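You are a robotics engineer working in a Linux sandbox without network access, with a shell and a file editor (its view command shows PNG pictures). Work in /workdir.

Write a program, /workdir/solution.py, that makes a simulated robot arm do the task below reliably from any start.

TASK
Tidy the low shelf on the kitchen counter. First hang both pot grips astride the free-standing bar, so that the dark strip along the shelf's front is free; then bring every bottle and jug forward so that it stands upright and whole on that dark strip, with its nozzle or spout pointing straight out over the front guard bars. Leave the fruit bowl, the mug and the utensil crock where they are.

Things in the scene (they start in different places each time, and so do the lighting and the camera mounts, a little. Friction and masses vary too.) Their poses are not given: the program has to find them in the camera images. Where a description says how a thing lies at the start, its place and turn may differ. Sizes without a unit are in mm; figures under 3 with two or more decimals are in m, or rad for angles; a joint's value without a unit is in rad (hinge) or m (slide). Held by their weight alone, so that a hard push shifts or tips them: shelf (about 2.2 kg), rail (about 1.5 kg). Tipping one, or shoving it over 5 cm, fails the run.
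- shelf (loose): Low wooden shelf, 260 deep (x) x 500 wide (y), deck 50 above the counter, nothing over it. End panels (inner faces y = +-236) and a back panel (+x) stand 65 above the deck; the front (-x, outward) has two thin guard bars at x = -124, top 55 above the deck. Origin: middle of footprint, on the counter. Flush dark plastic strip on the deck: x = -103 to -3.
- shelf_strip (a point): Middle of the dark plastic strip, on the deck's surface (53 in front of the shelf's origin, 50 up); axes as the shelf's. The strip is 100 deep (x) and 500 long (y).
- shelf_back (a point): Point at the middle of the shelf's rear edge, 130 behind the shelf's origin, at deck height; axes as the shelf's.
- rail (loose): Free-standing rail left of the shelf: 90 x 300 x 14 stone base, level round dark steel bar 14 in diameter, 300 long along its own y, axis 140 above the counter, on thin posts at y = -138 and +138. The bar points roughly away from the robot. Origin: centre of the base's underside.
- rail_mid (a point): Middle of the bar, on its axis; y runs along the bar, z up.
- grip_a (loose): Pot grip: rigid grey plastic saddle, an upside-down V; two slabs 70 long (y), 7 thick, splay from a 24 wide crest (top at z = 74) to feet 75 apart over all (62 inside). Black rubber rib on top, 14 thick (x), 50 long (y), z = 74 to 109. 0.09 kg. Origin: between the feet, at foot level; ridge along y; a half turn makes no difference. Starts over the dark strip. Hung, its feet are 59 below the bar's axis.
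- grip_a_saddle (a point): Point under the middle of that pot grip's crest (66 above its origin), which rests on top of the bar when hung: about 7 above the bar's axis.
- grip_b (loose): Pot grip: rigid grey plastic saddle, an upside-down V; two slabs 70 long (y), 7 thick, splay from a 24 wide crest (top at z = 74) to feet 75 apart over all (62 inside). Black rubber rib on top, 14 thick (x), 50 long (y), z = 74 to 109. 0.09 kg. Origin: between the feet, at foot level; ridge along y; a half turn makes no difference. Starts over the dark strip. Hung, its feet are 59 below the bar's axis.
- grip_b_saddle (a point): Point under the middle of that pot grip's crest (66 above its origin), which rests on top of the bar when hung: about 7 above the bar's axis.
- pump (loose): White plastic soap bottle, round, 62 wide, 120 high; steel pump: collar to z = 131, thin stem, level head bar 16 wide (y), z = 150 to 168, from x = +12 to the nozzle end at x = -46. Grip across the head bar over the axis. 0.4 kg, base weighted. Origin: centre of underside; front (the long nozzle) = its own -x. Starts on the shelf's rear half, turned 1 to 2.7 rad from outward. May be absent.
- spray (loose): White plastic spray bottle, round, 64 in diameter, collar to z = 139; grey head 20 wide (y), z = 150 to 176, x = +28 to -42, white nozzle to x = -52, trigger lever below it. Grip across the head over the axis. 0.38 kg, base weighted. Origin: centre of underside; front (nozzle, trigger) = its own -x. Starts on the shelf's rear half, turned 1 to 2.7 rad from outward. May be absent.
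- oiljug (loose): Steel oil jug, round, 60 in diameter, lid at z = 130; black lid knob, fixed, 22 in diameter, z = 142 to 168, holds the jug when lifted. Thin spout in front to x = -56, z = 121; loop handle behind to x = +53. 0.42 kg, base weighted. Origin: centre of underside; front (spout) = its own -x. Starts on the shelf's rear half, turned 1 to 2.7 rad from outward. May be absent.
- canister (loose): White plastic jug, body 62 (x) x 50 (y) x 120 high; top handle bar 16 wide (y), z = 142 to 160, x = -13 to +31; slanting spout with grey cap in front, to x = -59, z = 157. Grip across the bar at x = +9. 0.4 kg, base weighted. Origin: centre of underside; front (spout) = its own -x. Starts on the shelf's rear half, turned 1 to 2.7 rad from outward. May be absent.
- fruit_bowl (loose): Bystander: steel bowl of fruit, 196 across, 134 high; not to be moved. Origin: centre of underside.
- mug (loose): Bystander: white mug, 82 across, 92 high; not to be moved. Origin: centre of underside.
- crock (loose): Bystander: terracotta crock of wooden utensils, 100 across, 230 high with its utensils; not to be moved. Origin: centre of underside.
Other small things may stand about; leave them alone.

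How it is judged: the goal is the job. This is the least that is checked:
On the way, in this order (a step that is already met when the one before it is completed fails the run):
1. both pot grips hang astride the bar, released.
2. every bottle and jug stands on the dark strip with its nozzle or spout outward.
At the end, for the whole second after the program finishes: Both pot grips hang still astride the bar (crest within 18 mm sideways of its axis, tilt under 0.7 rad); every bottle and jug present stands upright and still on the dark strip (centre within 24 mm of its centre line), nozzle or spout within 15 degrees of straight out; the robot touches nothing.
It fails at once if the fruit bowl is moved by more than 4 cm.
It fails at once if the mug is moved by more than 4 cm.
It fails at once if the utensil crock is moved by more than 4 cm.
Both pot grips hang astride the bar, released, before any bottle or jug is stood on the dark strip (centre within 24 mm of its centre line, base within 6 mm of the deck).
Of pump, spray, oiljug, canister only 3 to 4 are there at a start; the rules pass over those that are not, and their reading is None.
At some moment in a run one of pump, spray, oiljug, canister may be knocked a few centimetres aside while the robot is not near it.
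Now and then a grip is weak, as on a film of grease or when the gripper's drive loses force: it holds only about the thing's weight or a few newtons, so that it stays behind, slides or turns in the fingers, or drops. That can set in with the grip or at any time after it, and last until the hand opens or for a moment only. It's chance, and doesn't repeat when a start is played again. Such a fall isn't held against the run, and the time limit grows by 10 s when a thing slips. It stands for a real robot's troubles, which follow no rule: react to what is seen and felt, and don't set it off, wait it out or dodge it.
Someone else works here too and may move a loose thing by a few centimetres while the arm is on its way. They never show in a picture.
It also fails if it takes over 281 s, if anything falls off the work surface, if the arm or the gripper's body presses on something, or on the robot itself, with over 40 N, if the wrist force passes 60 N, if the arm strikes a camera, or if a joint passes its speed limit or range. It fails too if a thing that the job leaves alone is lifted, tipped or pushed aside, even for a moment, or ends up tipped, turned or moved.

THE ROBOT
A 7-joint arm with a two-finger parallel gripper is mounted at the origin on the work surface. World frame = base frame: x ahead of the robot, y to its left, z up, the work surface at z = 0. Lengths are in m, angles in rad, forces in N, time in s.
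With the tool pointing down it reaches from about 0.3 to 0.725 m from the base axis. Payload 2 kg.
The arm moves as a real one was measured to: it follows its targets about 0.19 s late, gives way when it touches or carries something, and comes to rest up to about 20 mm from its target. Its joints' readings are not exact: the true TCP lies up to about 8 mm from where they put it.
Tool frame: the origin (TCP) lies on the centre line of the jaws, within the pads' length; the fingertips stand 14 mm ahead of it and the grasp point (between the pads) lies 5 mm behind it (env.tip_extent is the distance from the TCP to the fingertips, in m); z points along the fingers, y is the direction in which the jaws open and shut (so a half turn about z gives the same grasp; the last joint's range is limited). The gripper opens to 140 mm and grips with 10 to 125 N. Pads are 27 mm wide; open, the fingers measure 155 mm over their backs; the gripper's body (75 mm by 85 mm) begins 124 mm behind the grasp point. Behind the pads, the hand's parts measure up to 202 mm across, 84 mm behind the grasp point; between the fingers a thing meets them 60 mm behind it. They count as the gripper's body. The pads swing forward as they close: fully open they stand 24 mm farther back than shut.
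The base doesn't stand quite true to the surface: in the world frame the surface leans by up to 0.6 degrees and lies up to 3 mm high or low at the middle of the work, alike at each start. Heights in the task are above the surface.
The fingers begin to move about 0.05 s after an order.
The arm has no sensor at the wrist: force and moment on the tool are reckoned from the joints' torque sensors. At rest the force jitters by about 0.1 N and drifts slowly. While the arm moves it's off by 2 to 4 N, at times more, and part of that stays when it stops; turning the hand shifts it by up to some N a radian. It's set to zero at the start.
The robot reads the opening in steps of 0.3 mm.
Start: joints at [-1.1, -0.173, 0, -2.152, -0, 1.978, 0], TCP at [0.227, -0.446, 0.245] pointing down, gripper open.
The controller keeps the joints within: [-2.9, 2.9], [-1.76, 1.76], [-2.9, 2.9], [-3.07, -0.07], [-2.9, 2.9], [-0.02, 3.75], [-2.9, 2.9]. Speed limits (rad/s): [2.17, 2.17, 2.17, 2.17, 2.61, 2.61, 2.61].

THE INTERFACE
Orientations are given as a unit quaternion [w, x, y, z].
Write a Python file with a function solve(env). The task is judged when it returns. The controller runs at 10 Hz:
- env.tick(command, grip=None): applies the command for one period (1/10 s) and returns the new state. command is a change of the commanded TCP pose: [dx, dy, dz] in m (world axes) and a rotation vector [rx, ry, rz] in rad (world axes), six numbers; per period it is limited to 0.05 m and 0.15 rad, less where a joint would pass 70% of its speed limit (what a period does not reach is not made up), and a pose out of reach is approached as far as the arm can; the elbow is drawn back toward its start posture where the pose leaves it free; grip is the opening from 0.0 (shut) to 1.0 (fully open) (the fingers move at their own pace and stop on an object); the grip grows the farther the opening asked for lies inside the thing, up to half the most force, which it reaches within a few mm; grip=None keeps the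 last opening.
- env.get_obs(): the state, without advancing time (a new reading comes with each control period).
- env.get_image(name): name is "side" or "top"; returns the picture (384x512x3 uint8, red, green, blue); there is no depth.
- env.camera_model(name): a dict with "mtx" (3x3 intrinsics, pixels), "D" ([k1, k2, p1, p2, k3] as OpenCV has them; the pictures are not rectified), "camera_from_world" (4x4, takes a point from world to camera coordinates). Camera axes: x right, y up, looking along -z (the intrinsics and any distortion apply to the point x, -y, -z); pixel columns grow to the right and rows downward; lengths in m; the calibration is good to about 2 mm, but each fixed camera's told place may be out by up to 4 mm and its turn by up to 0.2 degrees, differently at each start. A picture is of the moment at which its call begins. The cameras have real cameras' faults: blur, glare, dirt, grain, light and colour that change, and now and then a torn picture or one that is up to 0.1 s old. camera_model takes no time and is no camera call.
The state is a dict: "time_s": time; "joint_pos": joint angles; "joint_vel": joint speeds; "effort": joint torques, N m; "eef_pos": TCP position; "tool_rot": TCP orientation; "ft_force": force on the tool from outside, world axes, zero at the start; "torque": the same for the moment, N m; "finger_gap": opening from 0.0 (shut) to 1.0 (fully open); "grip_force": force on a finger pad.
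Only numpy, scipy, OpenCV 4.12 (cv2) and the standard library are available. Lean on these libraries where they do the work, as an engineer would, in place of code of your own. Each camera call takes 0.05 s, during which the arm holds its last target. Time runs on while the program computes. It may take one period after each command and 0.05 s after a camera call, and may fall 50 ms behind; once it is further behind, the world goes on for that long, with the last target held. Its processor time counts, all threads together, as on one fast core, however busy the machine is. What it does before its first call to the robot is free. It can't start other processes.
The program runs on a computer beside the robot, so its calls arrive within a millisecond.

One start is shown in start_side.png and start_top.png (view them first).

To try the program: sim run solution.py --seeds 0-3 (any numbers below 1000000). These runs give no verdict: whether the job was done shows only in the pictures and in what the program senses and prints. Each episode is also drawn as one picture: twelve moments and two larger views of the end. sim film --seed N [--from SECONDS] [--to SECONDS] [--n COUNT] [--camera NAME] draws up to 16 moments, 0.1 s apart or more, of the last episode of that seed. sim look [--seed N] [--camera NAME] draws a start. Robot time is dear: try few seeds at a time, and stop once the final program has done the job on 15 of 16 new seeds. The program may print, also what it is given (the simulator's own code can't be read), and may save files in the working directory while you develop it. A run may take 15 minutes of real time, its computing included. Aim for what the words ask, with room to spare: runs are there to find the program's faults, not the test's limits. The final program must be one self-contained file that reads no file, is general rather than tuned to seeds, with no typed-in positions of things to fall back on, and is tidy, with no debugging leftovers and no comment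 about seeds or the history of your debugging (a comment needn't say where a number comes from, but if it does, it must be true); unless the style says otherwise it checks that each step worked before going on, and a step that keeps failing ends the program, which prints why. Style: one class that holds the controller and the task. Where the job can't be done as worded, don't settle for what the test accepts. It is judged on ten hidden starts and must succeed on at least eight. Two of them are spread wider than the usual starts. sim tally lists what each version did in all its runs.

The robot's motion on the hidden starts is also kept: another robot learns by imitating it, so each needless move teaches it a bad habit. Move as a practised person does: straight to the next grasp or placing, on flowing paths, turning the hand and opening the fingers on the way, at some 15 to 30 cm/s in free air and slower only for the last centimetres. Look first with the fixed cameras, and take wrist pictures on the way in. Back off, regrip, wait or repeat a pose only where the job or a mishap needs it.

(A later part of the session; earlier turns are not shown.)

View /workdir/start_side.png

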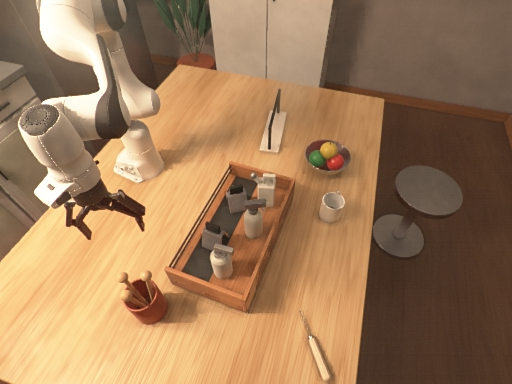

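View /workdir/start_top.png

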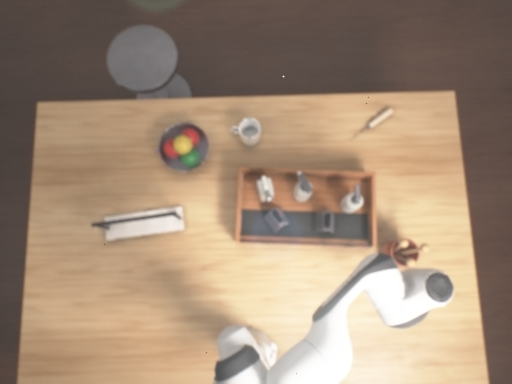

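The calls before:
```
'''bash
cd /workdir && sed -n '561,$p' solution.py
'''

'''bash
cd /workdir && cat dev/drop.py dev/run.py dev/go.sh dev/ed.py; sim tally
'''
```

```text
def search(views, kind, ground, frame, xs, ys, yaws, count, tile=0.19, step=0.003):
    """The best-matching poses of a thing, within the ranges xs and ys and at the yaws given in `frame`."""
    x, y = np.meshgrid(np.arange(*xs, step), np.arange(*ys, step), indexing="ij")
    grid = to_world(frame, np.dstack([x, y, 0 * x]))
    scores = np.zeros((len(yaws), *x.shape), np.float32)
    tiles = [np.array_split(np.arange(n), math.ceil(np.ptp(span) / tile)) for n, span in zip(x.shape, (xs, ys))]
    for rows, columns in itertools.product(*tiles):
        cut = np.s_[rows[0]:rows[-1] + 1, columns[0]:columns[-1] + 1]
        middle = grid[cut].mean((0, 1))
        for score, yaw in zip(scores, yaws):
            thing = Record(kind=kind, pose=np.r_[middle, frame[3] + yaw])
            score[cut] = sum(match(view, thing, ground, grid[cut] - middle) for view in views)
    poses = []
    for _ in range(count):
        k, i, j = np.unravel_index(scores.argmax(), scores.shape)
        poses.append(np.r_[grid[i, j], frame[3] + yaws[k]])
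        scores[np.abs(wrap(yaws - yaws[k])) < 0.6, max(i - 7, 0):i + 8, max(j - 7, 0):j + 8] = -np.inf
    return poses


def guess_item(views, kind, frame, xs, ys, count):
    if kind == "grip":
        return search(views, kind, "strip" if frame[2] == DECK else "wood", frame, xs, ys, np.arange(10) * np.pi / 10, count)
    return search(views, kind, "wood", frame, xs, ys, np.arange(12) * np.pi / 6, count)


def locate(views, kind, near, radius, others, count):
    """Best fit of a pot grip or a bottle within `radius` of a pose."""
    span = (-radius, radius)
    return best_of(fit(views, kind, pose, others, 3) for pose in [near] + guess_item(views, kind, near, span, span, count))


def guess_furniture(views, kind, near, yaws, count):
    return search([halved(view) for view in views], kind, "counter", near, (-0.051, 0.052), (-0.051, 0.052), yaws, count)


def fit_furniture(views, kind, pose, others):
    return fit(views, kind, fit([halved(view) for view in views], kind, pose, others, 6).pose, others, 4)


def find_furniture(views, kind, xs, ys, yaws, others):
    pose, = search([halved(view) for view in views], kind, "counter", np.zeros(4), xs, ys, yaws, 1, 0.36, 0.007)
    return fit_furniture(views, kind, guess_furniture(views, kind, pose, np.arange(-0.12, 0.13, 0.03), 1)[0], others)


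def find_shifted(views, thing, others, expected):
    """Best fit of a thing that may have been pushed aside, if any; the less it has to have moved, the likelier."""
    def likelihood(found):
        turned = abs(wrap(found.pose[3] - thing.pose[3], np.pi if thing.kind == "grip" else 2 * np.pi)) > 0.7
        return found.gain - expected * (2 * math.dist(found.pose[:2], thing.pose[:2]) + 0.12 * turned)

    if thing.kind in FURNITURE:
        guesses = guess_furniture(views, thing.kind, thing.pose, np.array([-0.07, 0, 0.07]), 1 + 2 * (thing.kind == "rail"))
        if math.dist(guesses[0][:2], thing.pose[:2]) < 0.008 and abs(guesses[0][3] - thing.pose[3]) < 0.03:
            return None
        return max((fit_furniture(views, thing.kind, pose, others) for pose in guesses), key=likelihood)
    span = (-0.085, 0.085)
    if thing.pose[2] == HUNG_Z:
        guesses = search(views, "grip", "counter", thing.pose, (-0.025, 0.025), (-0.05, 0.05), np.zeros(1), 4)
    else:
        guesses = search(views, thing.kind, "strip" if thing.kind == "grip" else "wood", thing.pose, span, span,
                         np.array([-0.35, 0, 0.35]), 3)
    fits = [fit(views, thing.kind, pose, others, 4) for pose in guesses]
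    if best_of(fits).gain < 0.6 * expected and thing.pose[2] != HUNG_Z:
        turned = locate(views, thing.kind, thing.pose, span[1], others, 3)
        fits += [turned, fit(views, thing.kind, np.r_[turned.pose[:3], thing.pose[3]], others, 4)]
    free = [f for f in fits if all(math.dist(f.pose[:3], t.pose[:3]) > 0.045 for t in others if t.kind not in FURNITURE)]
    return max(free, key=likelihood, default=None)


def align_on_shelf(views, shelf):
    """Makes the camera models agree on the shelf, at the mean of where each sees it."""
    seen = []
    for view in views:
        pose = fit([halved(view)], "shelf", shelf.pose, [], 6).pose
        seen.append(best_of(fit([view], "shelf", pose + (0, dy, 0, 0), [], 5) for dy in (-0.008, 0, 0.008)).pose)
    shelf.pose = np.mean(seen, 0)
    for view, pose in zip(views, seen):
        shift_camera(view.camera, pose, shelf.pose)


def align_on_items(views, items, furniture):
    """Makes the camera models agree on what stands on the shelf; returns how far apart they were."""
    seen = np.array([[fit([v], t.kind, t.pose, furniture + without(items, t), 5).pose for v in views] for t in items])
    apart = np.median(seen[:, 0] - seen[:, 1], 0) * (1, 1, 0, 0)
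    for view, share in zip(views, (0.5, -0.5)):
        shift_camera(view.camera, share * apart, np.zeros(4))
    return np.linalg.norm(apart)


def find_items(views, shelf, rail):
    """Fills the shelf with pot grips and bottles, each time adding the guess that explains the most."""
    deck = shelf.pose + (0, 0, DECK, 0)
    guesses = [fit(views, kind, pose, [shelf, rail], 1) for kind in (*BOTTLES, "grip")
               for pose in guess_item(views, kind, deck, (-0.094, 0.094), (-0.21, 0.21), 12 if kind == "grip" else 7)]
    items = []
    while guesses:
        guess = best_of(guesses)
        guesses = without(guesses, guess)
        item = fit(views, guess.kind, guess.pose, [shelf, rail, *items], 3)
        if guesses and item.gain < min(best_of(guesses).gain, guess.gain - 1):
            guesses.append(item)
        elif item.gain > EVIDENCE:
            items.append(item)
            complete = item.kind != "grip" or sum(t.kind == "grip" for t in items) == 2
            guesses = [g for g in guesses
                       if math.dist(g.pose[:2], item.pose[:2]) > 0.055 and not (complete and g.kind == item.kind)]
    return items


def name_bottles(views, things):
    """Tells the white bottles apart by trying each kind in each place."""
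    kinds = ("pump", "spray", "canister")
    white = [t for t in things if t.kind in kinds]
    table = [[locate(views, kind, t.pose, 0.012, without(things, t), 2) for kind in kinds] for t in white]
    for i, j in zip(*linear_sum_assignment([[t.gain for t in fits] for fits in table], maximize=True)):
        white[i].kind, white[i].pose = kinds[j], table[i][j].pose


def survey(views):
    """The shelf, the rail and what stands on the shelf, or None if some of it cannot be made out."""
    shelf = find_furniture(views, "shelf", (0.36, 0.72), (-0.48, 0.22), np.arange(-0.5, 0.51, 0.1), [])
    for view in views:
        calibrate_colours(view, shelf)
    align_on_shelf(views, shelf)
    rail = find_furniture(views, "rail", (0.1, 0.75), (0.05, 0.7), np.arange(-0.96, 0.97, 0.12), [shelf])
    for _ in range(2):
        items = find_items(views, shelf, rail)
        if not items or align_on_items(views, items, [shelf, rail]) < 0.006:
            break
    grips = sum(t.kind == "grip" for t in items)
    if grips < 2 or len(items) - grips < 3:
        return None
    things = [shelf, rail, *items]
    name_bottles(views, things)
    shelf.pose = best_of(fit(views, "shelf", shelf.pose + (dx, 0, 0, 0), things[1:], 3) for dx in (-0.006, 0, 0.006)).pose
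    for thing in things:
        vars(thing).update(vars(fit_any_turn(views, thing.kind, thing.pose, without(things, thing))))
    return things


def sight(view, thing, others):
    """How much of a thing a view shows: pixels in all, the share the arm leaves free, and whether that is all."""
    window = make_window(view, thing, others, 0)
    canvas = sketch(window, thing.pose).ravel()
    own = np.zeros(256, bool)
    own[[ink for _, fixed, inks in window.redrawn if fixed is None for ink in inks]] = True
    free = window.clear[window.pixel[own[canvas]]]
    share = free.sum() / max(len(free), 1)
    return Record(pixels=free.sum() / FINE ** 2, share=share, whole=share > 0.96)


def find_lost(views, first_views, thing, shelf, rail, others):
    """Searches for a bottle all over the deck, or for a pot grip however it may have fallen."""
    deck = shelf.pose + (0, 0, DECK, 0)
    counter = np.r_[thing.pose[:2], 0, 0]
    kinds = (thing.kind,) if thing.kind in BOTTLES else ("grip", *FALLEN)
    guesses = [(kind, pose) for kind in kinds for pose in guess_item(views, kind, deck, (-0.13, 0.13), (-0.25, 0.25), 14)]
    if thing.kind not in BOTTLES:
        bar = rail.pose + (0, 0, HUNG_Z, 0)
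        guesses += [("grip", pose) for pose in search(views, "grip", "wood", bar, (-0.01, 0.01), (-0.12, 0.12), np.zeros(1), 4)]
        guesses += [(kind, pose) for kind in kinds for pose in guess_item(views, kind, counter, (-0.19, 0.19), (-0.19, 0.19), 14)
                    if (np.abs(to_local(shelf.pose, pose[:3])[:2]) > (0.15, 0.27)).any()]
    fits = sorted((fit(views, kind, pose, others, 2) for kind, pose in guesses), key=lambda t: -t.gain)
    fits = [fit(views, t.kind, t.pose, others, 6) for t in fits[:15]]
    for candidate in fits:
        if candidate.pose[2] == 0:  # what stood on the counter from the start is something else
            candidate.gain -= max(fit(first_views, candidate.kind, candidate.pose, [shelf, rail], 0).gain, 0)
    best = best_of(fits)
    return fit_any_turn(views, best.kind, best.pose, others) if best.gain > EVIDENCE else None


# ---------------------------------------------------------------- paths

def stroke(change, speed, ramp=4):
    """Steps, one per period, that make a change of tool pose with smooth ramps of speed at both ends."""
    change = np.asarray(change, float)
    periods = max(np.linalg.norm(change[:3]) / speed, np.linalg.norm(change[3:]) / TURN_SPEED)
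    if periods < 1e-3:
        return change[None]
    count = math.ceil(periods + min(ramp - 1, 1 + 1.5 * math.sqrt(periods)))
    from_end = np.minimum(np.arange(count), np.arange(count)[::-1]) + 1
    pace = np.sin(np.pi / 2 * np.minimum(from_end / min(ramp, (count + 1) / 2), 1)) ** 2
    return np.outer(pace / pace.sum(), change)


def blend(start, *timed_strokes):
    """The path made by overlapping strokes, each given with the period in which it begins."""
    steps = np.zeros((max(begin + len(s) for begin, s in timed_strokes), 5))
    for begin, s in timed_strokes:
        steps[begin:begin + len(s)] += s
    return start + steps.cumsum(0)


def vertical(height, speed=0.02):
    return stroke((0, 0, height, 0, 0), speed)


def arches(start, goal, heights, sidestep=(0, 0)):
    """Paths that rise, cross over and sink in one flow, more or less rounded, each with its effort."""
    aside = np.array([*sidestep, 0, 0, 0])
    swerve, cross = stroke(aside, 0.012), stroke((goal - start - aside) * (1, 1, 0, 1, 1), SPEED, 5)
    for height in heights:
        last = min(0.012, height - goal[2])
        rise, sink, land = vertical(height - start[2]), vertical(goal[2] + last - height), vertical(-last, 0.005)
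        for wait, lead in itertools.product({1, len(rise) // 2, max(len(rise) - 4, 1), len(rise) - 1}, (5, 3, 1)):
            down = max(wait + len(cross) - min(lead, len(sink) - 1), len(rise) - 1)
            path = blend(start, (0, rise), (0, swerve), (wait, cross), (down, sink), (down + max(len(sink) - 3, 0), land))
            yield len(path) + 30 * height, path


def glides(start, goal):
    """Paths that carry a bottle just above the deck, turning it early or late, each with its effort."""
    rise, sink = vertical(goal[2] + 0.018 - start[2], 0.008), vertical(-0.018, 0.005)
    shift, twist = stroke((goal - start) * (1, 1, 0, 0, 0), 0.018), stroke((goal - start) * (0, 0, 0, 1, 1), SPEED)
    together = stroke((goal - start) * (1, 1, 0, 1, 1), 0.018)
    timings = [[(2, together)], [(2, shift), (2, twist)], [(2, shift), (2 + len(shift) // 2, twist)],
               [(2, shift), (len(shift), twist)], [(2, twist), (2 + len(twist) // 2, shift)], [(2, twist), (len(twist), shift)]]
    for rank, timing in enumerate(timings):
        end = max(begin + len(s) for begin, s in timing)
        path = blend(start, (0, rise), *timing, (max(end - 2, len(rise)), sink))
        yield len(path) + rank, path


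def crowding(path, body, obstacles):
    """Penalty for a body passing close to obstacles; more room is wanted away from the path's ends."""
    reach = np.hypot(body[:, 0], body[:, 1]).max() + 0.09
    near = ((obstacles[:, :2] > path[:, :2].min(0) - reach) & (obstacles[:, :2] < path[:, :2].max(0) + reach)).all(1)
    near &= obstacles[:, 4] > path[:, 2].min() + body[:, 3].min() - 0.03
    if not near.any():
        return 0.0
    x, y, radius, bottom, top = np.float32(np.moveaxis(moved_bulk(body, path), -1, 0))[..., None]
    other = np.float32(obstacles[near].T)
    beside = np.sqrt((x - other[0]) ** 2 + (y - other[1]) ** 2) - radius - other[2]
    room = np.maximum(beside, np.maximum(bottom - other[4], other[3] - top)).min((1, 2))
    away = np.minimum(*(np.linalg.norm(path[:, :2] - end[:2], axis=1) for end in (path[0], path[-1])))
    lack = np.maximum(0.011 + np.minimum(0.2 * away, 0.014) - room, 0) / MM
    return float(0.3 * lack.max() ** 2 + 0.03 * (lack ** 2).sum())


def hub_of(tool):
    """Where the last joint is at one or more tool poses."""
    yaw, tilt = tool[..., 3], tool[..., 4]
    return tool[..., :3] + TOOL_LENGTH * np.stack([np.sin(tilt) * np.cos(yaw), np.sin(tilt) * np.sin(yaw), np.cos(tilt)], -1)


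def wrist_angle(tool):
    """About where the last joint stands at one or more tool poses."""
    hub = hub_of(tool)
    return np.arctan2(hub[..., 1], hub[..., 0]) - tool[..., 3]


def strain(path):
    """Penalty for tool poses beyond the arm's reach or the last joint's range."""
    hub = hub_of(path)
    span = np.hypot(np.hypot(hub[:, 0], hub[:, 1]) - LINKS[-1][0], hub[:, 2] - LINKS[0][1])
    beyond = max(span.max() - ARM_SPAN, 0.25 - span.min(), 0) / MM
    return 0.3 * beyond ** 2 + 2000 * max((np.abs(wrist_angle(path)) + 0.4 * np.abs(path[:, 4])).max() - WRIST_LIMIT, 0)


def easiest(options, body, obstacles):
    """The (cost, path) with the least effort and penalties among (effort, path) options."""
    best = (np.inf, None)
    for effort, path in sorted(options, key=lambda option: option[0]):
        if effort >= best[0]:
            break
        cost = effort + strain(path)
        if cost < best[0]:
            cost += crowding(path, body, obstacles)
        if cost < best[0]:
            best = (cost, path)
    return best


def tool_pose(pose, hold):
    return np.r_[to_world(pose, hold.point), pose[3] + hold.yaw, hold.tilt]


def held_pose(tool, hold):
    yaw = tool[3] - hold.yaw
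    return np.r_[tool[:3] - turn(yaw) @ hold.point, yaw]


def loaded_hand(kind, hold):
    load = moved_bulk(BULK[kind], held_pose(np.zeros(4), hold))[0]
    return np.vstack([hand_bulk(hold.width, hold.tilt), load])


def altered(record, **changes):
    return Record(**{**vars(record), **changes})


def bottle_holds(bottle, goal, tool_yaw):
< truncated lines 294-513 >
...          if not self.held:
                self.spot_hand(views[1])
            yield
            began = time.process_time()
            while waiting and time.process_time() - began < THINKING:
                self.check(waiting.pop(0), views)
            yield from itertools.repeat(None, 4 if focus is self.shelf else 1)

    def check(self, thing, views, thorough=False):
        """Brings a thing's pose up to date, searching around if it is no longer where it was."""
        others = [t for t in without(self.things, thing) if not t.missing]
        sights = {v.camera.name: sight(v, thing, others) for v in views}
        sights = {name: shown for name, shown in sights.items() if shown.share > (0.25 if thing is self.rail else 0.6)}
        views = [v for v in views if v.camera.name in sights]
        expected = sum(thing.gain_per_pixel[name] * shown.pixels for name, shown in sights.items())
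        if expected < 1.5 * EVIDENCE:
            return
        whole = any(shown.whole for shown in sights.values())
        turning = whole or thing.kind not in BOTTLES
        seen = fit(views, thing.kind, thing.pose, others, 0 if thing is self.shelf and thing.confirmed else 4, turning)
        if seen.gain < 0.6 * expected:
            found, margin = find_shifted(views, thing, others, expected), max(EVIDENCE, 0.12 * expected)
            if found and found.gain > max(seen.gain + margin, 0.25 * expected):
                views = [self.take_view(v.camera, 3 if thorough else 1) for v in views]  # one picture may be torn
                seen, found = (fit(views, thing.kind, t.pose, others, 4, turning) for t in (seen, found))
                seen = found if found.gain > seen.gain + margin else seen
            elif seen.gain > 0:  # it is where it was, but shows less well than it did
                for name in sights:
                    thing.gain_per_pixel[name] *= 0.8
        if thorough and whole and thing.kind in BOTTLES:
            turned = fit_any_turn(views, thing.kind, seen.pose, others)
            seen = turned if turned.gain > seen.gain + 8 else seen
        if seen.gain < max(EVIDENCE, 0.2 * expected):
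            thing.missing = thorough and whole and thing.kind not in FURNITURE
            thing.confirmed = False
            return
        shift = math.dist(seen.pose[:2], thing.pose[:2])
        twist = wrap(seen.pose[3] - thing.pose[3], np.pi if thing.kind == "grip" else 2 * np.pi)
        if shift > (0.005 if whole else 0.01) or abs(twist) > 0.2 or turning and not thing.confirmed:
            self.note_pose(thing, np.r_[seen.pose[:3], thing.pose[3] + twist])
            thing.confirmed = shift < 0.015 and (thing.attempts == 0 or self.in_place(thing))

    def note_pose(self, thing, pose):
        hung = [g for g in without(self.grips, self.held) if thing is self.rail and self.in_place(g)]
        for grip in hung:  # they go with the rail
            grip.pose = np.r_[to_world(pose, to_local(thing.pose, grip.pose[:3])), grip.pose[3] + pose[3] - thing.pose[3]]
        thing.pose = pose

    def inspect(self, things, frames=3):
        """Checks things closely with the arm at rest."""
        views = [self.take_view(camera, frames) for camera in self.cameras]
        for thing in things:
            if not thing.missing:
                self.check(thing, views, thorough=True)
        return views

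    def review(self):
        """Looks the whole scene over with the arm out of the way, and finds what has gone missing."""
        fallen = [g for g in self.grips if g.missing]
        self.stand_back(math.copysign(0.6, -fallen[0].pose[1]) if fallen else 0.0)
        for thing in self.things:
            thing.confirmed = thing.kind in FURNITURE
        views = self.inspect(self.things)
        for thing in [t for t in self.things if t.missing]:
            others = [t for t in self.things if not t.missing]
            found = find_lost(views, self.first_views, thing, self.shelf, self.rail, others)
            if not found:
                raise RuntimeError(f"the {thing.kind} is nowhere to be seen in a pose that it can be picked up from")
            thing.kind, thing.pose, thing.missing = found.kind, found.pose, False

    def in_place(self, thing):
        if thing.kind in BOTTLES:
            return (abs(to_local(self.shelf.pose, thing.pose[:3])[0] - STRIP_X) < 0.014
                    and abs(wrap(thing.pose[3] - self.shelf.pose[3])) < 0.17)
        x, y, z = to_local(self.rail.pose, thing.pose[:3])
        return abs(z - HUNG_Z) < 0.01 and abs(x) < 0.025 and abs(y) < 0.13

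    def undone(self):
        return [g for g in self.grips if not self.in_place(g)] or [b for b in self.bottles if not self.in_place(b)]

    # Planning

    def place_on_bar(self, grip):
        """Where to let a pot grip go, in the rail's frame. The first leaves the nearer place to the second."""
        taken = [to_local(self.rail.pose, g.pose[:3])[1] for g in without(self.grips, grip) if self.in_place(g)]
        along = np.clip(taken[0] - math.copysign(0.1, taken[0]), -0.082, 0.082) if taken else 0.035
        return 0, along, HUNG_Z + (0.034 if grip.kind == "grip on side" else 0.006)  # pads on its ends must clear the bar

    def places_on_strip(self, bottle):
        """(effort, place) for places on the strip that leave room for the other bottles."""
        def along(thing):
            return to_local(self.shelf.pose, thing.pose[:3])[1]

        def vacancies(taken):
            edges = np.sort([-STRIP_END - PITCH, *taken, STRIP_END + PITCH])
            return np.maximum(np.floor(np.diff(edges) / PITCH + 1e-6) - 1, 0).sum()

        lined_up = sorted(self.bottles, key=along)
        spacing = 0.1 * np.arange(len(lined_up))
        even = np.clip(isotonic_regression([along(b) for b in lined_up] - spacing).x, -STRIP_END, STRIP_END - spacing[-1])
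        ideal = next(y for b, y in zip(lined_up, even + spacing) if b is bottle)
        taken = [along(b) for b in without(self.bottles, bottle) if self.in_place(b)]
        waiting = len(self.bottles) - len(taken) - 1
        places = []
        for y in np.unique(np.clip(ideal + 0.02 * np.arange(-17, 18), -STRIP_END, STRIP_END)):
            squeeze = max([PITCH - abs(y - other) for other in taken] + [0])
            effort = 200 * abs(y - ideal) + 4000 * squeeze + 300 * (vacancies(taken + [y]) < waiting)
            places.append((effort, (STRIP_X, y, DECK)))
        return sorted(places)[:7]

    def possible_jobs(self):
        """(effort, job) for each thing that could be moved next, each way to hold it and each place to put it."""
        for thing in self.undone():
            base = self.shelf if thing.kind in BOTTLES else self.rail
            for detour, place in self.places_on_strip(thing) if base is self.shelf else [(0, self.place_on_bar(thing))]:
                goal = np.r_[to_world(base.pose, place), base.pose[3]]
                ways = bottle_holds(thing, goal, self.target[3]) if base is self.shelf else grip_holds(thing, goal)
                for awkwardness, hold, final_hold, yaw in ways:
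                    swivel = abs(thing.pose[3] + hold.yaw - self.target[3])
                    travel = max(math.dist(thing.pose[:2], self.target[:2]) / SPEED, swivel / TURN_SPEED)
                    yield (detour + awkwardness + travel + 2 * swivel + 5 * abs(yaw - thing.pose[3]),
                           Record(thing=thing, hold=hold, final_hold=final_hold, base=base, place=place, yaw=yaw))

    def choose_job(self):
        """The job with the least effort, counting tight spots and overreach against it."""
        obstacles = {id(t): bulk_of(without(self.things, t)) for t in self.undone()}
        best, least = None, np.inf
        for effort, job in sorted(self.possible_jobs(), key=lambda option: option[0]):
            if effort + 3 >= least:
                break
            around = obstacles[id(job.thing)]
            start, end = tool_pose(job.thing.pose, job.hold), tool_pose(goal_of(job), job.final_hold)
            hand = hand_bulk(job.hold.opening, job.hold.tilt)
            cost = effort + crowding(start + np.outer((0, 0.02, 0.04, 0.06), (0, 0, 1, 0, 0)), hand, around)
            if cost < least:
                cost += crowding(end[None], hand_bulk(job.hold.opening, job.final_hold.tilt), around)
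            if cost < least and job.base is self.rail:
                cost += strain(np.array([start, end, end + (0, 0, 0.09, 0, 0)]))
            elif cost < least:
                carrying, path = easiest(glides(start, end), loaded_hand(job.thing.kind, job.final_hold), around)
                cost += carrying - len(path)
            if cost < least:
                best, least = job, cost
        return best

    # Moving things

    def approach(self, job):
        """Brings the open hand around a thing, checking the scene on the way; false if the plan no longer holds."""
        thing, hold = job.thing, job.hold
        planned, goal = thing.pose, tool_pose(thing.pose, hold)
        floor = max(self.target[2], goal[2] + 0.04)
        x, y, _ = to_local(self.shelf.pose, self.target[:3])
        if y < -0.22 or y < 0 and x < -0.13:  # the way may lead over the utensil crock
            floor = max(floor, 0.285)
        heights = {max(floor, h) for h in (0.245, 0.268, 0.29)}
        if math.dist(self.target[:2], goal[:2]) < 0.09:
            heights.add(floor)
        _, path = easiest(arches(self.target, goal, heights), hand_bulk(hold.opening, hold.tilt), bulk_of(self.things))
        hung = [g for g in self.grips if self.in_place(g)]
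        around = self.bottles + [g for g in self.grips if not self.in_place(g)] + [self.shelf]
        watching = self.watch(path, thing, without(around, thing))
        pushes = []
        for index, pose in enumerate(np.vstack([path, [goal] * 6])):
            self.step(pose, hold.opening)
            next(watching, None)
            moved = math.dist(thing.pose[:2], planned[:2]) > 0.007 or abs(wrap(thing.pose[3] - planned[3])) > 0.2
            if moved or not any(t is thing for t in self.undone()):
                self.stop_sinking()
                return False
            pushes.append(self.push())
            if index > len(path) - 12 and pushes[-1] > np.median(pushes[-8:]) + 8:
                print(f"bumped into something on the way down to the {thing.kind}")
                self.stop_sinking()
                self.back_off(job)
                return False
            if index >= len(path) - 1 and math.dist(self.state["eef_pos"], goal[:3]) < 0.004:
                break
        if not all(g.confirmed for g in hung):  # now that the arm is away from the rail, see that they hang
            self.inspect([self.rail, *hung], frames=1)
        return all(self.in_place(g) and not g.missing for g in hung)

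    def back_off(self, job):
        """After a mishap: lets go, lifts the hand clear and looks where the thing is."""
        self.release(job.hold)
        self.follow(blend(self.target, (0, vertical(max(0.3 - self.target[2], 0)))))
        job.thing.confirmed = False
        self.inspect(self.things)
        if job.thing.kind in FALLEN or job.thing.attempts > 2:
            job.thing.missing = True

    def carry(self, job):
        """Takes the held thing to its goal and lowers it until it is borne; false if it is lost on the way."""
        thing = self.held = job.thing
        neighbours = without(self.bottles, thing) if job.base is self.shelf else []
        for _ in range(ATTEMPTS):
            if job.base is self.rail:
                job.place = self.place_on_bar(thing)
            planned, goal = [(t, t.pose) for t in (job.base, *neighbours)], goal_of(job)
            path = carry_path(job, self.target, bulk_of(without(self.things, thing)))
            watching = self.watch(path, job.base, neighbours)
            pushes = []
            for index, pose in enumerate(np.vstack([path, [path[-1]] * 4])):
                self.step(pose)
                thing.pose = held_pose(self.measured(pose[3]), job.final_hold)
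                if self.gap() < job.hold.width - 0.008:
                    return False
                next(watching, None)
                pushes.append(self.push())
                above, relief = thing.pose[2] - goal[2], pushes[-1] - np.median(pushes[-10:])
                lowering = math.dist(pose[:2], path[-1, :2]) < 0.002 and index > len(path) - (5 if neighbours else 13)
                if any(math.dist(t.pose[:2], was[:2]) > 0.011 for t, was in planned):
                    self.stop_sinking()
                    break
                if lowering and relief > 6 and above > 0.03:
                    print(f"the {thing.kind} caught on something on the way down")
                    self.stop_sinking()
                    self.follow(blend(self.target, (0, vertical(0.04))))
                    self.inspect([job.base])
                    break
                if lowering and (above < (0.0005 if neighbours else 0.002) or relief > (3 if above < 0.004 else 6)):
                    self.stop_sinking()
                    return True
            else:
                return True
        raise RuntimeError(f"cannot put the {thing.kind} down where it belongs")

    def as_gripped(self, job):
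        """Allows for where along the pads the hand came to stand; across them the jaws centre the thing."""
        along = turn(self.target[3])[:, 0] @ (self.state["eef_pos"] - tool_pose(job.thing.pose, job.hold)[:3])
        hold = job.final_hold
        return altered(job, final_hold=altered(hold, point=hold.point + along * turn(hold.yaw)[:, 0]))

    def do(self, job):
        thing = job.thing
        thing.attempts += 1
        if thing.attempts > ATTEMPTS:
            raise RuntimeError(f"the {thing.kind} is still not in place after {ATTEMPTS} attempts")
        if not self.approach(job):
            return
        stood = thing.pose
        if not self.close(job.hold):
            print(f"no firm hold on the {thing.kind}")
            self.back_off(job)
        elif self.carry(self.as_gripped(job)):
            self.release(job.hold)
            thing.kind, thing.pose[2] = ("grip", HUNG_Z) if job.base is self.rail else (thing.kind, DECK)
            thing.confirmed = False
        else:
            print(f"the {thing.kind} slipped out of the fingers")
            if thing.pose[2] - stood[2] > 0.06:
                self.release(job.hold)
                thing.missing = True
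            else:
                thing.pose[2] = stood[2]
                self.back_off(job)

    def run(self):
        self.look_over_scene()
        while self.undone():
            self.do(self.choose_job())
            if not self.undone() or any(t.missing for t in self.things):
                self.review()


def solve(env):
    try:
        ShelfTidier(env).run()
    except RuntimeError as reason:
        print(f"stopped: {reason}")
    else:
        print("done: the pot grips hang on the bar and the bottles stand on the strip")
```

```text
exec(open('/workdir/dev/run.py').read())
st={'n':0,'k':0}
def HOOK(t,g):
    if t.held and t.held.kind=='grip' and st['k']<2:
        st['n']+=1
        at=(17,12)[st['k']]+int(t.shelf.pose[0]*1e3)%6
        if at<=st['n']<at+2: return .3
        if st['n']==at+2: st['n']=0; st['k']+=1; return 0.
    return g
import sys,time,pickle,numpy as np,cv2
src=open('/workdir/solution.py').read()
import types; S=types.ModuleType('S'); exec(compile(src,'solution.py','exec'),S.__dict__)
np.set_printoptions(precision=1,suppress=True,linewidth=200)
HOOK=None
def solve(env):
    log=[];imgs=[];box=[];notes=[]
    class E:
        tip_extent=env.tip_extent
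        def get_obs(s): return env.get_obs()
        def camera_model(s,n): return env.camera_model(n)
        def get_image(s,n):
            im=env.get_image(n); t=box[0]; imgs.append((n,t.state,im,[(x.kind,x.pose.copy()) for x in t.things or []])); return im
        def tick(s,c,g=None):
            if HOOK: g=HOOK(box[0],g)
            o=env.tick(c,g); log.append((box[0].target.copy(),box[0].trim.copy(),g,{**o,'eef_pos':o['eef_pos']+box[0].hand_offset})); return o
    T=S.ShelfTidier
    class D(T):
        def __init__(s,e): box.append(s); T.__init__(s,e)
        def P(s,*a): print('%.1f'%s.state['time_s'],*a)
        def rel(s,t):
            b=s.rail if t.kind=='grip' and t.pose[2]>.07 else s.shelf
            if t.kind in S.FURNITURE: return '%s %s'%(t.kind,t.pose*1e3)
            return '%s %s %.0fdeg'%(t.kind,(S.to_local(b.pose,t.pose[:3])*1e3).round(),np.degrees(S.wrap(t.pose[3]-b.pose[3])))
        def do(s,j):
            h=j.hold; s.P('JOB',s.rel(j.thing),'->',np.array(j.place)*1e3,'tilt %.2f slide %.0f open %.0f'%(h.tilt,h.point[1]*1e3,h.opening*1e3)); T.do(s,j)
        def close(s,h):
            e=(s.state['eef_pos']-s.target[:3])*1e3; r=T.close(s,h)
            if not r or np.abs(e).max()>4 or abs(s.gap()-h.width+.0025)>.0015: s.P(' close',r,e,'gap %.1f F %.0f'%(s.gap()*1e3,s.state['grip_force']))
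            return r
        def check(s,t,views,**k):
            p=t.pose;c=t.confirmed;g=[];of=S.fit;t0=time.process_time()
            def f(*a): r=of(*a); g.append(round(r.gain)); return r
            si=[S.sight(v,t,[x for x in s.things if x is not t and x is not s.held]) for v in views] if False else None
            os_=S.sight; sh=[]; rate=dict(t.gain_per_pixel)
            def sg(v,*a): r=os_(v,*a); sh.append((v.camera.name,r)); return r
            S.sight=sg
            S.fit=f; T.check(s,t,views,**k); S.fit=of; S.sight=os_; ex=sum(rate[n]*r.pixels for n,r in sh if r.share>.55); sh=' '.join('%s%.2f'%(n[0],r.share) for n,r in sh)
            msg=('  check',s.rel(t),c,'->',t.confirmed,'d',(t.pose[:4]-p[:4])*1e3,'exp %d'%ex,sh,g,'MISSING' if t.missing else '','%.0fms'%(1e3*(time.process_time()-t0)))
            notes.append((s.state['time_s'],msg))
            if g and (t.missing or np.linalg.norm(t.pose[:2]-p[:2])>.009 or abs(t.pose[3]-p[3])>.15 or max(g)<.35*ex): s.P(*msg)
    S.ShelfTidier=D
    try: S.solve(E())
    finally:
        S.ShelfTidier=T; s=box[0]
        print('END',' | '.join(s.rel(t)+('' if t.confirmed else ' ?') for t in s.things[2:]))
        dt=np.diff([l[3]['time_s'] for l in log]); print('hand',s.hand_offset*1e3,len(s.hand_sightings),np.std(s.hand_sightings[1:],0)*1e3,'stalls',[(round(log[i][3]['time_s'],1),round(float(dt[i]),2)) for i in np.flatnonzero(dt>.21)])
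        fn='/workdir/data/r_%d.pkl'%time.time_ns(); print(fn)
        for c in s.cameras: c.sampled=None
        imgs=[(n,st,cv2.imencode('.jpg',im,[cv2.IMWRITE_JPEG_QUALITY,96,cv2.IMWRITE_JPEG_SAMPLING_FACTOR,cv2.IMWRITE_JPEG_SAMPLING_FACTOR_444])[1],th) for n,st,im,th in imgs]
        pickle.dump((log,imgs,s.cameras,notes,[(x.kind,x.pose) for x in s.things]),open(fn,'wb'))
sim run ${2:-dev/run.py} --seeds $1 | awk '/^seed [0-9]+:/{s=$2; sub(":","",s)} /data\/r_.*pkl/{system("mv "$1" /workdir/data/r"s".pkl"); next} {print}'
class Ed:
    def __init__(s,fn='solution.py'): s.fn=fn; s.s=open(fn).read()
    def rep(s,a,b):
        assert s.s.count(a)==1,(s.s.count(a),a); s.s=s.s.replace(a,b)
    def span(s,a,b,new):
        i=s.s.index(a); j=s.s.index(b,i) if b else len(s.s); s.s=s.s[:i]+new+s.s[j:]
    def save(s): open(s.fn,'w').write(s.s)
version 1, dev/probe.py: 4 runs, on seeds 0-3; peak wrist force 0 N, highest fall 0 mm, largest shift of a thing to be left alone 0 mm
version 2, dev/probe.py: 72 runs, on seeds 0-71; peak wrist force 0 N, highest fall 0 mm, largest shift of a thing to be left alone 0 mm
version 3, dev/arm.py: 1 runs, on seeds 0; peak wrist force 2 N, highest fall 0 mm, largest shift of a thing to be left alone 0 mm
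version 4, dev/run.py: 2 runs, on seeds 0-1; peak wrist force 15 N, highest fall 1 mm, largest shift of a thing to be left alone 0 mm
version 5, dev/run.py: 4 runs, on seeds 2-5; peak wrist force 9 N, highest fall 0 mm, largest shift of a thing to be left alone 0 mm
version 6, dev/run.py: 8 runs, on seeds 6-13; peak wrist force 11 N, highest fall 2 mm, largest shift of a thing to be left alone 0 mm
version 7, dev/run.py: 1 runs, on seeds 9; peak wrist force 11 N, highest fall 1 mm, largest shift of a thing to be left alone 0 mm
version 8, dev/drop.py: 8 runs, on seeds 14-17; peak wrist force 27 N, highest fall 173 mm, largest shift of a thing to be left alone 0 mm
The program as it stands hasn't run.
```

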